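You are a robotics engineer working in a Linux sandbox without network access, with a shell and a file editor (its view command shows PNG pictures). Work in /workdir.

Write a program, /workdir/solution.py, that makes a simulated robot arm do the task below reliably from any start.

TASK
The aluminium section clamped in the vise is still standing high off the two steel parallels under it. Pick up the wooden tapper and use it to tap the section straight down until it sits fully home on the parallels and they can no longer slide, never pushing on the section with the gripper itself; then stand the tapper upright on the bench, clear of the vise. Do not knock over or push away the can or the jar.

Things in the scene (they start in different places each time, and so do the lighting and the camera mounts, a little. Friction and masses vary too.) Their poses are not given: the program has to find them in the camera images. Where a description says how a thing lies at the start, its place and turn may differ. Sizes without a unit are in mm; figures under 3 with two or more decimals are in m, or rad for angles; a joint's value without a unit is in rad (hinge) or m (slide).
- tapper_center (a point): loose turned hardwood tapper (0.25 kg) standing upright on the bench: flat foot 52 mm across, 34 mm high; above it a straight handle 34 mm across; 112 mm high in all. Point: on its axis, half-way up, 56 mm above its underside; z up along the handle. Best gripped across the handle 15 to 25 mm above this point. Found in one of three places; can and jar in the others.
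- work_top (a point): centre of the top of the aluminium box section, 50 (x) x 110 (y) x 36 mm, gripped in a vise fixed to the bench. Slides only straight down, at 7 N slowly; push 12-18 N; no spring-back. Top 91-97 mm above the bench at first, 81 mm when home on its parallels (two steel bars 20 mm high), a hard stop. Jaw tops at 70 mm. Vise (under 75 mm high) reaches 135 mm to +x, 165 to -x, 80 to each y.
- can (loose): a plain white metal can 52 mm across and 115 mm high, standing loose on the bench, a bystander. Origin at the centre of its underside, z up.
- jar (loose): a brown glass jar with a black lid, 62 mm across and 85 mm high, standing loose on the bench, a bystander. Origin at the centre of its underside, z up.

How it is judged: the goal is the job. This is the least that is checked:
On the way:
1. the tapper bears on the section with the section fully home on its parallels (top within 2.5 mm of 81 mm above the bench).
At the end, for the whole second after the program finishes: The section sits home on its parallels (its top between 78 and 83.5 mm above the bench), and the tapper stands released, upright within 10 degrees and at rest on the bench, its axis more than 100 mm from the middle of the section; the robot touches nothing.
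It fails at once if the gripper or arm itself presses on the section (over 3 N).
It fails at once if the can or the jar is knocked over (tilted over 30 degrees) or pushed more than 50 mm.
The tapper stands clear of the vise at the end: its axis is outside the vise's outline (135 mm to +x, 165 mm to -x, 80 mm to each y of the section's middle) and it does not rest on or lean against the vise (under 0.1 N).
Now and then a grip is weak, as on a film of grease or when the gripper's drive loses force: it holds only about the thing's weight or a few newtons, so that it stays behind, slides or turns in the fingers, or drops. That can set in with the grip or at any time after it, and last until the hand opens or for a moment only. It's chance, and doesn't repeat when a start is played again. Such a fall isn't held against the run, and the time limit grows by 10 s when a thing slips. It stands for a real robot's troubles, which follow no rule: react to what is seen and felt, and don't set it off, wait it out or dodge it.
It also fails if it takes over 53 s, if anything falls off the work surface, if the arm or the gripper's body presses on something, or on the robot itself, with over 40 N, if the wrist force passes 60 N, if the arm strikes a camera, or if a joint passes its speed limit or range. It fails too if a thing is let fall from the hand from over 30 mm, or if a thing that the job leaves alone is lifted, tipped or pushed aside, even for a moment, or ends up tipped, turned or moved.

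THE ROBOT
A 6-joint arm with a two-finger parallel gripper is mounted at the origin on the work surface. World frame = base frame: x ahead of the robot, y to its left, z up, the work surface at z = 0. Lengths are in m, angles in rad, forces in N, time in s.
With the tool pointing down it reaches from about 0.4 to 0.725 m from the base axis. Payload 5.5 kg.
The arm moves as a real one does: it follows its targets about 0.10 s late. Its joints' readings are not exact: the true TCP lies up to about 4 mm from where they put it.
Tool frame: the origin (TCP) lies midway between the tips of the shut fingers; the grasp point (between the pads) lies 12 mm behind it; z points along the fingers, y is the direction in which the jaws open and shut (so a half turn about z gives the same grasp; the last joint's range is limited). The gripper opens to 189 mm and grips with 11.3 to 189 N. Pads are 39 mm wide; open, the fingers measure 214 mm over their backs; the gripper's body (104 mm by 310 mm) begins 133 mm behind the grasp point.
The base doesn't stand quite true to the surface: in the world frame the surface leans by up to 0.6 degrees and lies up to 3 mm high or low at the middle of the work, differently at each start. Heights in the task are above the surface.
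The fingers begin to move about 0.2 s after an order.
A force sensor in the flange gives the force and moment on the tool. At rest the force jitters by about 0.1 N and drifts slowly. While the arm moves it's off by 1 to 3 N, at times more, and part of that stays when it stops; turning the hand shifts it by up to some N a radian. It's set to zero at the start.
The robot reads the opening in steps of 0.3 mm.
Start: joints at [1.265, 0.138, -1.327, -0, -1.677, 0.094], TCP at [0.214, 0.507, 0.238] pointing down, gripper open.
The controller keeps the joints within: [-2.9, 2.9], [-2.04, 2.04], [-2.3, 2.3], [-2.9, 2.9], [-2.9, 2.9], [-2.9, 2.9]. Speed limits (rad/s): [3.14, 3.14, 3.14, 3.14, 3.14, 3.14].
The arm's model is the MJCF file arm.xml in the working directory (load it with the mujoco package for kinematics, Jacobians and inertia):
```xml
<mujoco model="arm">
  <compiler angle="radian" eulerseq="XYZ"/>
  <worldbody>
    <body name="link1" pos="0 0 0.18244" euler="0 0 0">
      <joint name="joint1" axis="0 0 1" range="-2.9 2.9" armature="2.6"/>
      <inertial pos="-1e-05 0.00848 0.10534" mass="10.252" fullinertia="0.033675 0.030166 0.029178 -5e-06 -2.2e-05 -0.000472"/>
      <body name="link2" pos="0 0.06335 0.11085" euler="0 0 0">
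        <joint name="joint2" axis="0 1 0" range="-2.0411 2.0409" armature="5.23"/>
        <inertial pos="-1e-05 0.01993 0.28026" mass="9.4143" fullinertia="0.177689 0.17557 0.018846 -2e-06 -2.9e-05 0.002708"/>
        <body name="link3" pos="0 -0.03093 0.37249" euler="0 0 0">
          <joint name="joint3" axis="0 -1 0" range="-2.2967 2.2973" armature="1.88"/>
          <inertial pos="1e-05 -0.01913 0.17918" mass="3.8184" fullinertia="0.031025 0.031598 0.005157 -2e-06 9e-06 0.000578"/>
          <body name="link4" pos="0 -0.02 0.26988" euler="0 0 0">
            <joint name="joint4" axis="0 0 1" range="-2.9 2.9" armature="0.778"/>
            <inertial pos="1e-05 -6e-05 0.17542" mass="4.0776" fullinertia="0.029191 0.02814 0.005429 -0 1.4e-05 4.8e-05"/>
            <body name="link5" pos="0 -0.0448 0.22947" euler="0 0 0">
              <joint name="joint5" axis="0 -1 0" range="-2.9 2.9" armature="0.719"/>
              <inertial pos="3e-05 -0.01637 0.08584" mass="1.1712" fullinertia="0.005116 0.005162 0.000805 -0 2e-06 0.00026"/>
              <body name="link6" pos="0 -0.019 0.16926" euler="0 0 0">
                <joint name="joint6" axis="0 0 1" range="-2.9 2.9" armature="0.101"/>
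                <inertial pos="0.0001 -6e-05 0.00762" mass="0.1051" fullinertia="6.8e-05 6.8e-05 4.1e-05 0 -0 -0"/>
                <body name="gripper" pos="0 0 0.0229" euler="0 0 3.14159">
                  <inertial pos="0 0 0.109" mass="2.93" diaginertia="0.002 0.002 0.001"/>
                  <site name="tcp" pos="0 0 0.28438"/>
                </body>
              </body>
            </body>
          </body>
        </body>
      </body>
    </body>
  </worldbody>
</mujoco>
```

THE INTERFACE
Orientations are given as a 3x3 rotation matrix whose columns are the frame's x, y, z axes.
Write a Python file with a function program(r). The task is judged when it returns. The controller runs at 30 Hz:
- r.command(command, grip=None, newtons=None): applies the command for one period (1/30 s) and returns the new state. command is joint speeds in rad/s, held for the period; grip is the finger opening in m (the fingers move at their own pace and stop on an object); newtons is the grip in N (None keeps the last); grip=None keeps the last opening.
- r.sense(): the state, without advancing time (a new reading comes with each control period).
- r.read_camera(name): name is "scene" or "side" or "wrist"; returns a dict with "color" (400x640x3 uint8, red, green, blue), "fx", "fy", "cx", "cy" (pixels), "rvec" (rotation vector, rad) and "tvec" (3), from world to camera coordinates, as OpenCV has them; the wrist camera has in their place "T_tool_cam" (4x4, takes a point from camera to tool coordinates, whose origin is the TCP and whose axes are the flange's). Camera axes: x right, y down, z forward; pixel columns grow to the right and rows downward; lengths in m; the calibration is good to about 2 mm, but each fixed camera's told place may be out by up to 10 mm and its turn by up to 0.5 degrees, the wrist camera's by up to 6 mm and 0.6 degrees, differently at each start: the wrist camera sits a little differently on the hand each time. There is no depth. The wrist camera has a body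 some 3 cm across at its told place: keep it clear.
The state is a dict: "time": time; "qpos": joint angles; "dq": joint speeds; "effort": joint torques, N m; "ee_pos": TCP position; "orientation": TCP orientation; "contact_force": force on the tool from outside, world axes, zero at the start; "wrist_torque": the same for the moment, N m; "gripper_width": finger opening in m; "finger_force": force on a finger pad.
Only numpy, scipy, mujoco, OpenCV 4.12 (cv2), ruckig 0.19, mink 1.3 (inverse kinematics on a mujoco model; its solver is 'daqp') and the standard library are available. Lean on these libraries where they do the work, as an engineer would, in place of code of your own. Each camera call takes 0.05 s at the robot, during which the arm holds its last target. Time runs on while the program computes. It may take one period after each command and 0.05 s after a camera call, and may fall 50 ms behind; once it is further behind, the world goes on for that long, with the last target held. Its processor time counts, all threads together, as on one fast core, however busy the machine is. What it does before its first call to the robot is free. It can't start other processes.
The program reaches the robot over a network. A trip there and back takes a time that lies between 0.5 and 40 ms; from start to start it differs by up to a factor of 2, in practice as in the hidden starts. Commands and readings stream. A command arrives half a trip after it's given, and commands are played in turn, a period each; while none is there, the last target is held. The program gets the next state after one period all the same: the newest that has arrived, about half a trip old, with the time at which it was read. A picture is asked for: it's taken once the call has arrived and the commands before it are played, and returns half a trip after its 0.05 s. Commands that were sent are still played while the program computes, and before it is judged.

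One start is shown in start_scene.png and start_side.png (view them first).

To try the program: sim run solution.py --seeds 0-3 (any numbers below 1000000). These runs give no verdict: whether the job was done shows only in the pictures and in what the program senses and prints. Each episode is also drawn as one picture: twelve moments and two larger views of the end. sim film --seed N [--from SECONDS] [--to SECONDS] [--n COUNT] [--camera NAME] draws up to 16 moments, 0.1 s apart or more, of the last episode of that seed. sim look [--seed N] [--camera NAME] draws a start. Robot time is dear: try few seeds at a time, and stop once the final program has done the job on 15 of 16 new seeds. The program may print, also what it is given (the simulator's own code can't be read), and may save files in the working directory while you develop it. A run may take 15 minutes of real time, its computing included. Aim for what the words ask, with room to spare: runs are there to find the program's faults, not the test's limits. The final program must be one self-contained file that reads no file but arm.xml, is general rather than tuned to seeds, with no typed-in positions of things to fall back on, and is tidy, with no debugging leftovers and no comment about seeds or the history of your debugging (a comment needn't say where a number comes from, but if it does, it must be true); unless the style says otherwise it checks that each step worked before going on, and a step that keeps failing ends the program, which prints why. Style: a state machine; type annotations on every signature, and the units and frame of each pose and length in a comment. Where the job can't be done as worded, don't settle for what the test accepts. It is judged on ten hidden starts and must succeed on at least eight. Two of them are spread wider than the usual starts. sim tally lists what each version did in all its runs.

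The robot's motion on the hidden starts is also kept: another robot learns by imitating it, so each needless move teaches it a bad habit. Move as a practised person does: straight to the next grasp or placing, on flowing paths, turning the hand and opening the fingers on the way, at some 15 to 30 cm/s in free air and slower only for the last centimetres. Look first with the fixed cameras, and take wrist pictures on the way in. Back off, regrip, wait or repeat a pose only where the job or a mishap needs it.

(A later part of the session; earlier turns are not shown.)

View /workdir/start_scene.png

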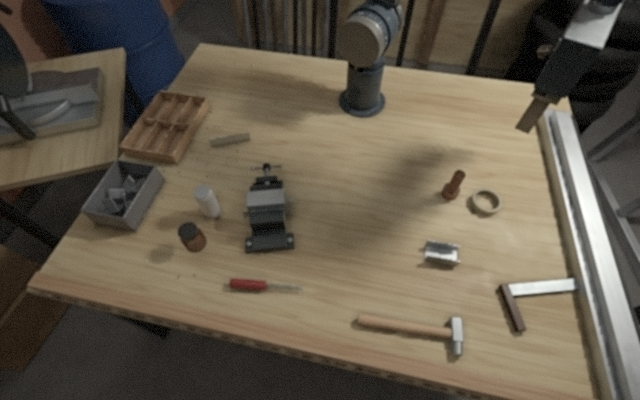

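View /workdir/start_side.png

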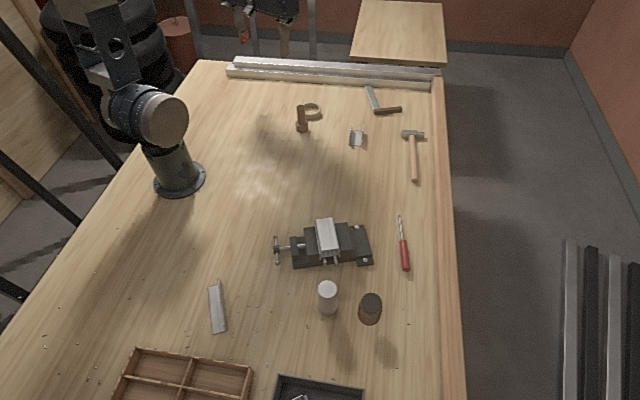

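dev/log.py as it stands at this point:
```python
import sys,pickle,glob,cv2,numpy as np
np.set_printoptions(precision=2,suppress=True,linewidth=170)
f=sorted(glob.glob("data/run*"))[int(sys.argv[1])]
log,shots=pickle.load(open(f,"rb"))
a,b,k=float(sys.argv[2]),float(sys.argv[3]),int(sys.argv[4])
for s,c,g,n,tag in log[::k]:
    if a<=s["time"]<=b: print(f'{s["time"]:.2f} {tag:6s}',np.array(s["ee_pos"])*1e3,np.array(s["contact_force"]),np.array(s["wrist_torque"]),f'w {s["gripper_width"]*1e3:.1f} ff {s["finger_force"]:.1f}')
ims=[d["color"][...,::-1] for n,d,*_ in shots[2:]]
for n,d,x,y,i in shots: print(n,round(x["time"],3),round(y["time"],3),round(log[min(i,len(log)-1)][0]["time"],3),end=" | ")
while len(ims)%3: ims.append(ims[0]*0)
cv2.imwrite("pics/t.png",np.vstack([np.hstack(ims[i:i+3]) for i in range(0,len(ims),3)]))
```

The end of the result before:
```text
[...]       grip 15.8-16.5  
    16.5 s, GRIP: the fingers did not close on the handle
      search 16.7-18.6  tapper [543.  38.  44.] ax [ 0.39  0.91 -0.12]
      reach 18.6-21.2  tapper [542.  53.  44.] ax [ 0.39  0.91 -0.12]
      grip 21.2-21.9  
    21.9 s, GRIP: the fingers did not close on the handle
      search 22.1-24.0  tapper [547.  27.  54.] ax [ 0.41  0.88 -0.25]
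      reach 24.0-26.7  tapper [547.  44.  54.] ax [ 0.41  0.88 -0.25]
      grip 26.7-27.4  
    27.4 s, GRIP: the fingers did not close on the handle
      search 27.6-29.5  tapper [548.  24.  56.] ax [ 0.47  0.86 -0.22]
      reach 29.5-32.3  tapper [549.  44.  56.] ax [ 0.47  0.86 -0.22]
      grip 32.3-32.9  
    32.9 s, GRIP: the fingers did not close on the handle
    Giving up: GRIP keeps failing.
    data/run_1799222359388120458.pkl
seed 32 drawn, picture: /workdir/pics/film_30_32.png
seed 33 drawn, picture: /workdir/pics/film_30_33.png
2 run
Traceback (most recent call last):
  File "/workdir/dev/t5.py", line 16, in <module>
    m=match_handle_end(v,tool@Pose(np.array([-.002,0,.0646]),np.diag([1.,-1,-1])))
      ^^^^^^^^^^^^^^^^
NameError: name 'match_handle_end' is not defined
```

View /workdir/pics/film_28_30.png

```bash
cd /workdir; python3 dev/log.py -1 15 17 3; cp pics/t.png pics/t33.png;  python3 dev/log.py -3 31 40 6
```

View /workdir/pics/t33.png

View /workdir/pics/t.png

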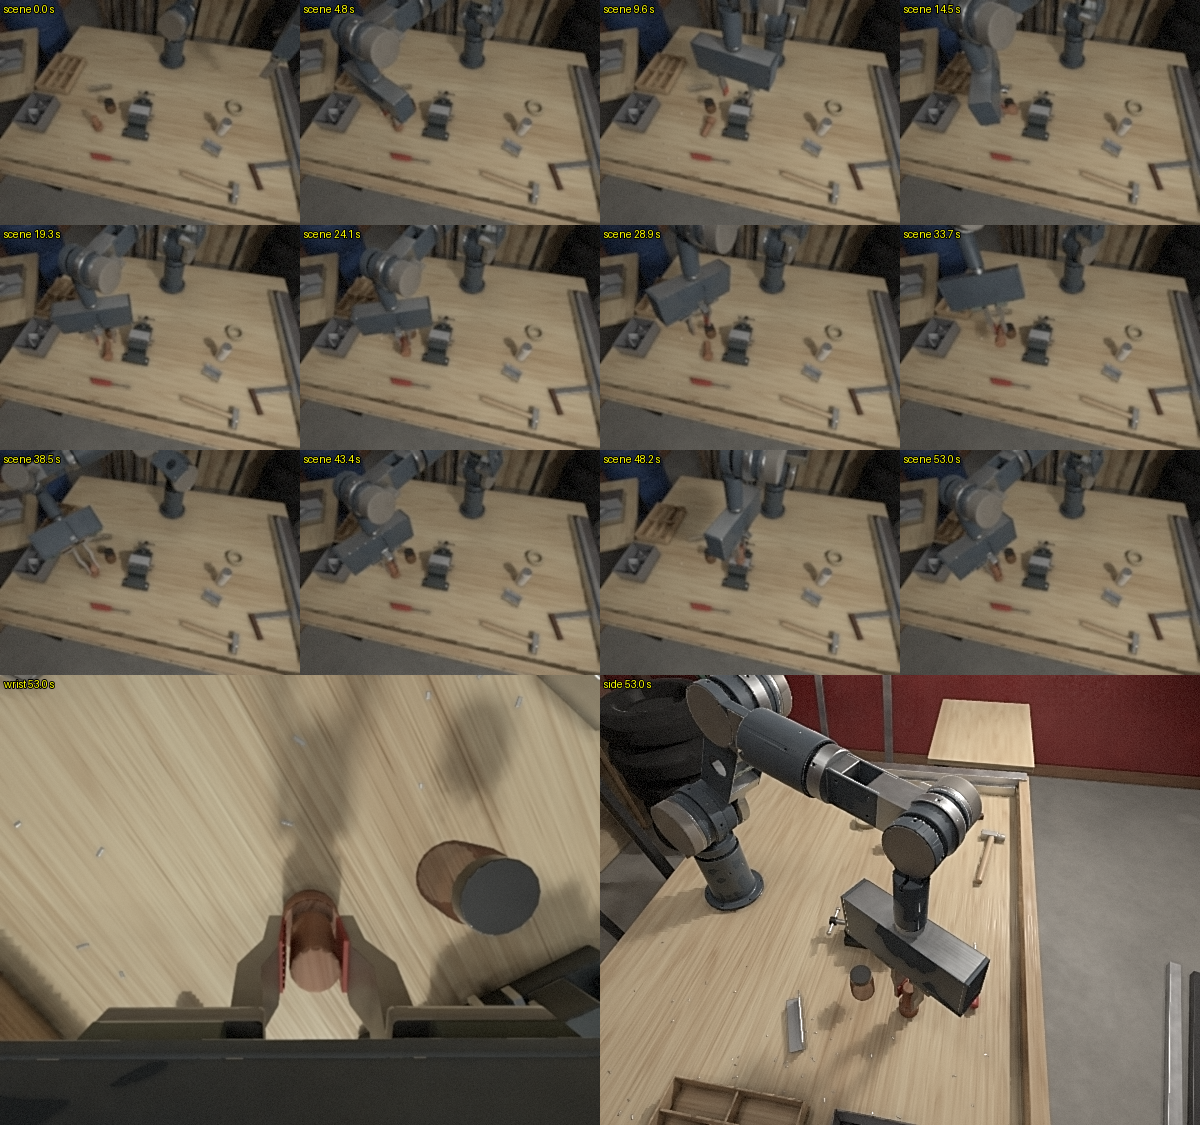

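```text
15.01 reach  [598.99 159.91 110.19] [ 2.27  4.04 -0.89] [ 2.29 -0.73  0.02] w 76.0 ff 0.0
15.22 reach  [603.34 156.66 103.18] [0.85 2.24 3.4 ] [ 1.88 -0.64  0.07] w 76.0 ff 0.0
15.32 reach  [601.97 151.88  91.96] [-0.83  1.01 -0.17] [ 2.22 -0.54 -0.05] w 76.0 ff 0.0
15.43 reach  [601.61 147.38  82.3 ] [ 0.83  1.28 -0.22] [ 1.92 -0.62  0.04] w 76.0 ff 0.0
15.53 reach  [598.66 146.21  69.91] [-0.78  2.31 -2.09] [ 2.16 -0.62 -0.06] w 76.0 ff 0.0
15.62 reach  [597.52 144.7   56.93] [ 2.15  3.43 -0.89] [ 2.26 -0.82  0.02] w 76.0 ff 0.0
15.72 reach  [595.1  137.56  42.18] [-0.39  0.54 -3.48] [ 2.26 -0.79 -0.01] w 76.0 ff 0.0
15.82 grip   [592.94 130.41  32.11] [-0.29  1.77 -3.45] [ 2.13 -0.79  0.02] w 76.0 ff 0.0
15.93 grip   [591.94 127.33  28.53] [-0.3   1.37 -2.45] [ 2.12 -0.74  0.01] w 76.0 ff 0.0
16.02 grip   [591.91 127.04  28.68] [-0.06  2.49 -1.22] [ 2.09 -0.75  0.01] w 75.0 ff 0.0
16.12 grip   [592.02 127.2   29.17] [-0.35  1.98 -0.82] [ 2.09 -0.77 -0.01] w 53.0 ff 0.0
16.23 grip   [592.04 127.3   29.42] [ 0.37  1.82 -0.45] [ 2.11 -0.83  0.04] w 24.0 ff 7.8
16.32 grip   [592.22 127.36  29.72] [-0.23  1.87  0.68] [ 2.07 -0.62 -0.08] w 3.6 ff 0.7
16.43 grip   [592.22 127.36  29.71] [0.97 2.73 0.7 ] [ 2.15 -0.76 -0.01] w 0.5 ff 1.1
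16.52 grip   [592.22 127.36  29.71] [0.75 2.85 0.74] [ 2.16 -0.75 -0.04] w 0.5 ff 1.1
16.62 grip   [592.22 127.35  29.71] [0.58 2.87 0.84] [ 2.15 -0.73 -0.02] w 0.5 ff 1.1
16.73 search [592.04 127.25  29.66] [0.86 3.13 1.09] [ 2.11 -0.72 -0.03] w 0.5 ff 1.2
16.82 search [591.9  127.15  29.62] [0.83 3.28 0.79] [ 2.13 -0.72 -0.02] w 0.5 ff 1.3
16.93 search [591.86 127.13  29.6 ] [ 0.87  1.89 -0.2 ] [ 2.04 -0.73  0.03] w 6.9 ff 0.5
scene 0.0 0.058 0.625 | side 0.058 0.117 0.625 | wrist 0.117 0.183 0.625 | wrist 2.258 2.325 2.358 | wrist 3.492 3.558 3.592 | wrist 5.258 5.325 5.358 | scene 12.558 12.625 13.575 | side 12.625 12.683 13.575 | wrist 12.683 12.75 13.575 | wrist 15.008 15.075 15.158 | scene 18.425 18.492 19.767 | side 18.492 18.55 19.767 | wrist 18.55 18.617 19.767 | wrist 20.4 20.467 20.55 | scene 23.817 23.883 25.242 | side 23.883 23.942 25.242 | wrist 23.942 24.008 25.242 | wrist 25.875 25.933 26.017 | scene 29.317 29.383 30.817 | side 29.383 29.442 30.817 | wrist 29.442 29.508 30.817 | wrist 31.45 31.508 31.6 | 31.07 reach  [ 557.66 -293.67  141.64] [ 2.22 -1.03  2.79] [-0.61  1.3  -0.12] w 76.0 ff 0.0
31.38 reach  [ 563.61 -293.34  102.44] [-1.9  -0.79  4.  ] [-0.6   1.4  -0.07] w 76.0 ff 0.0
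31.58 reach  [ 571.73 -286.15   68.17] [1.2  0.61 1.77] [-0.62  1.35 -0.07] w 76.0 ff 0.0
31.78 reach  [ 581.8  -279.87   37.02] [1.05 1.32 0.16] [-0.67  1.41 -0.03] w 76.0 ff 0.0
31.98 grip   [ 592.98 -277.19   18.43] [ 1.29  1.4  -1.98] [-0.68  1.35 -0.04] w 76.0 ff 0.0
32.18 grip   [ 593.35 -276.19   15.55] [ 0.58  0.46 -0.17] [-0.7   1.35 -0.07] w 69.6 ff 0.0
32.38 grip   [ 593.07 -275.97   15.22] [ 0.57  0.74 -0.06] [-0.6   1.31 -0.  ] w 33.4 ff 59.9
32.65 take_b [ 593.08 -275.96   15.22] [0.49 0.75 0.19] [-0.59  1.33 -0.  ] w 33.4 ff 59.9
32.85 take_b [ 589.35 -270.74   31.43] [ 1.24  1.31 -5.7 ] [-0.9   1.87  0.02] w 33.4 ff 59.8
33.05 take_b [ 590.89 -271.85   83.24] [-0.03 -0.41 -1.92] [-0.87  1.64 -0.07] w 33.4 ff 59.8
33.25 take_b [ 591.61 -272.22  135.03] [ 1.79  0.58 -1.93] [-0.84  1.49 -0.06] w 33.4 ff 59.8
33.45 take_b [ 592.08 -273.68  160.66] [ 0.86  2.19 -2.95] [-0.89  1.72 -0.05] w 33.4 ff 59.8
33.65 take_b [ 594.6  -274.28  166.05] [ 0.59  3.54 -2.8 ] [-0.82  1.55  0.04] w 33.4 ff 59.8
33.85 take_b [ 595.94 -278.51  165.09] [ 1.28  0.95 -1.81] [-1.17  1.28 -0.07] w 33.4 ff 59.8
34.05 take_b [ 599.21 -281.35  164.91] [ 1.29  0.47 -1.01] [-1.52  1.06 -0.06] w 33.4 ff 59.8
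34.25 take_b [ 602.48 -284.21  164.83] [ 1.58  1.17 -2.71] [-1.87  0.91 -0.06] w 33.4 ff 59.8
34.45 take_b [ 605.78 -287.04  164.7 ] [ 1.53 -1.69 -1.3 ] [-2.19  0.83 -0.09] w 33.4 ff 59.8
34.65 take_b [ 609.08 -289.82  164.54] [ 3.13 -2.15 -2.53] [-2.53  0.84 -0.11] w 33.4 ff 59.8
34.85 take_b [ 612.32 -292.59  164.32] [ 2.05 -1.02 -0.63] [-2.84  0.86 -0.11] w 33.4 ff 59.8
35.05 take_b [ 615.5  -295.35  164.1 ] [ 3.28 -1.76 -1.92] [-3.08  0.98 -0.1 ] w 33.4 ff 59.8
35.25 take_b [ 618.92 -298.88  165.06] [ 3.69 -2.86 -4.  ] [-3.47  1.13 -0.27] w 33.4 ff 59.8
35.45 take_b [ 621.28 -301.81  165.93] [ 2.79 -2.67 -2.07] [-3.41  1.42 -0.15] w 33.4 ff 59.8
35.65 take_b [ 624.1  -304.15  163.5 ] [ 1.68 -2.06 -2.98] [-3.46  1.71 -0.06] w 33.4 ff 59.8
35.85 take_b [ 627.47 -306.97  160.6 ] [ 2.37 -1.52 -0.92] [-3.14  1.9  -0.06] w 33.4 ff 59.9
36.05 take_b [ 630.43 -309.66  135.49] [ 0.84 -2.66 -3.96] [-3.3   2.38 -0.04] w 33.4 ff 59.9
36.32 take_b [ 632.7  -311.63  114.2 ] [ 0.85 -2.69 -3.53] [-3.25  2.51 -0.12] w 33.4 ff 59.9
36.83 take_b [ 632.59 -312.39  109.1 ] [ 1.06 -3.08 -2.36] [-3.11  2.45 -0.03] w 33.4 ff 59.9
37.02 take_b [ 631.81 -314.07  103.45] [ 0.57 -3.77 -4.39] [-3.18  2.58 -0.04] w 33.4 ff 59.9
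37.23 take_b [ 631.97 -314.56   98.34] [ 1.42 -4.27 -4.26] [-2.93  2.34 -0.07] w 33.4 ff 59.9
37.42 take_b [ 631.79 -314.76   92.45] [ 2.47 -2.96 -3.09] [-2.64  2.13 -0.04] w 33.4 ff 59.9
37.62 take_b [ 631.43 -314.47   89.17] [ 2.21 -3.25 -2.48] [-2.55  2.04 -0.02] w 33.4 ff 59.9
37.83 take_b [ 630.98 -314.29   87.43] [ 1.96 -3.7  -3.06] [-2.6   2.06 -0.06] w 33.4 ff 59.9
38.02 take_b [ 631.22 -314.18   86.76] [ 2.27 -4.12 -2.53] [-2.62  2.06 -0.04] w 33.4 ff 59.9
38.23 take_b [ 631.45 -314.27   86.21] [ 2.04 -3.76 -2.58] [-2.6   2.05 -0.06] w 33.4 ff 59.9
38.42 take_b [ 631.62 -314.46   85.6 ] [ 1.81 -3.35 -2.13] [-2.58  2.04 -0.04] w 33.4 ff 59.9
38.62 take_b [ 631.43 -314.13   83.13] [ 1.83 -3.25 -2.65] [-2.61  2.06 -0.04] w 33.4 ff 59.9
38.83 take_b [ 631.34 -313.95   81.14] [ 1.08 -3.65 -3.16] [-2.6   2.07 -0.07] w 33.4 ff 59.9
39.02 take_b [ 631.34 -313.9    79.6 ] [ 1.95 -2.91 -3.64] [-2.58  2.07 -0.05] w 33.4 ff 59.9
39.23 take_b [ 631.05 -314.02   77.92] [ 1.56 -2.89 -2.81] [-2.6   2.06 -0.04] w 33.4 ff 59.9
39.42 take_b [ 631.07 -314.     76.52] [ 1.61 -3.35 -3.33] [-2.6   2.06 -0.05] w 33.4 ff 59.9
39.62 take_b [ 631.1  -314.     75.25] [ 1.35 -3.37 -0.59] [-2.    1.63 -0.06] w 33.4 ff 59.9
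39.83 releas [ 631.1  -313.94   74.93] [ 0.69 -3.06  6.38] [-0.65  0.73 -0.01] w 33.4 ff 59.9
scene 0.0 0.058 0.683 | side 0.058 0.117 0.683 | wrist 0.117 0.183 0.683 | wrist 4.25 4.308 4.342 | wrist 5.508 5.575 5.608 | wrist 6.975 7.042 7.075 | scene 8.65 8.717 9.75 | side 8.717 8.783 9.75 | wrist 8.783 8.85 9.75 | wrist 11.083 11.15 11.233 | wrist 12.333 12.4 12.433 | wrist 16.1 16.158 16.192 | wrist 19.592 19.658 19.767 | wrist 21.0 21.067 21.1 | wrist 22.2 22.267 22.3 | wrist 23.967 24.033 24.067 | wrist 27.5 27.558 27.733 | wrist 31.133 31.2 31.283 | wrist 32.383 32.45 32.483 | wrist 36.083 36.15 36.183 | wrist 40.858 40.925 40.958 | wrist 42.058 42.117 42.15 | wrist 43.25 43.317 43.35 | wrist 44.783 44.85 44.883 | wrist 50.417 50.483 50.517 |
```

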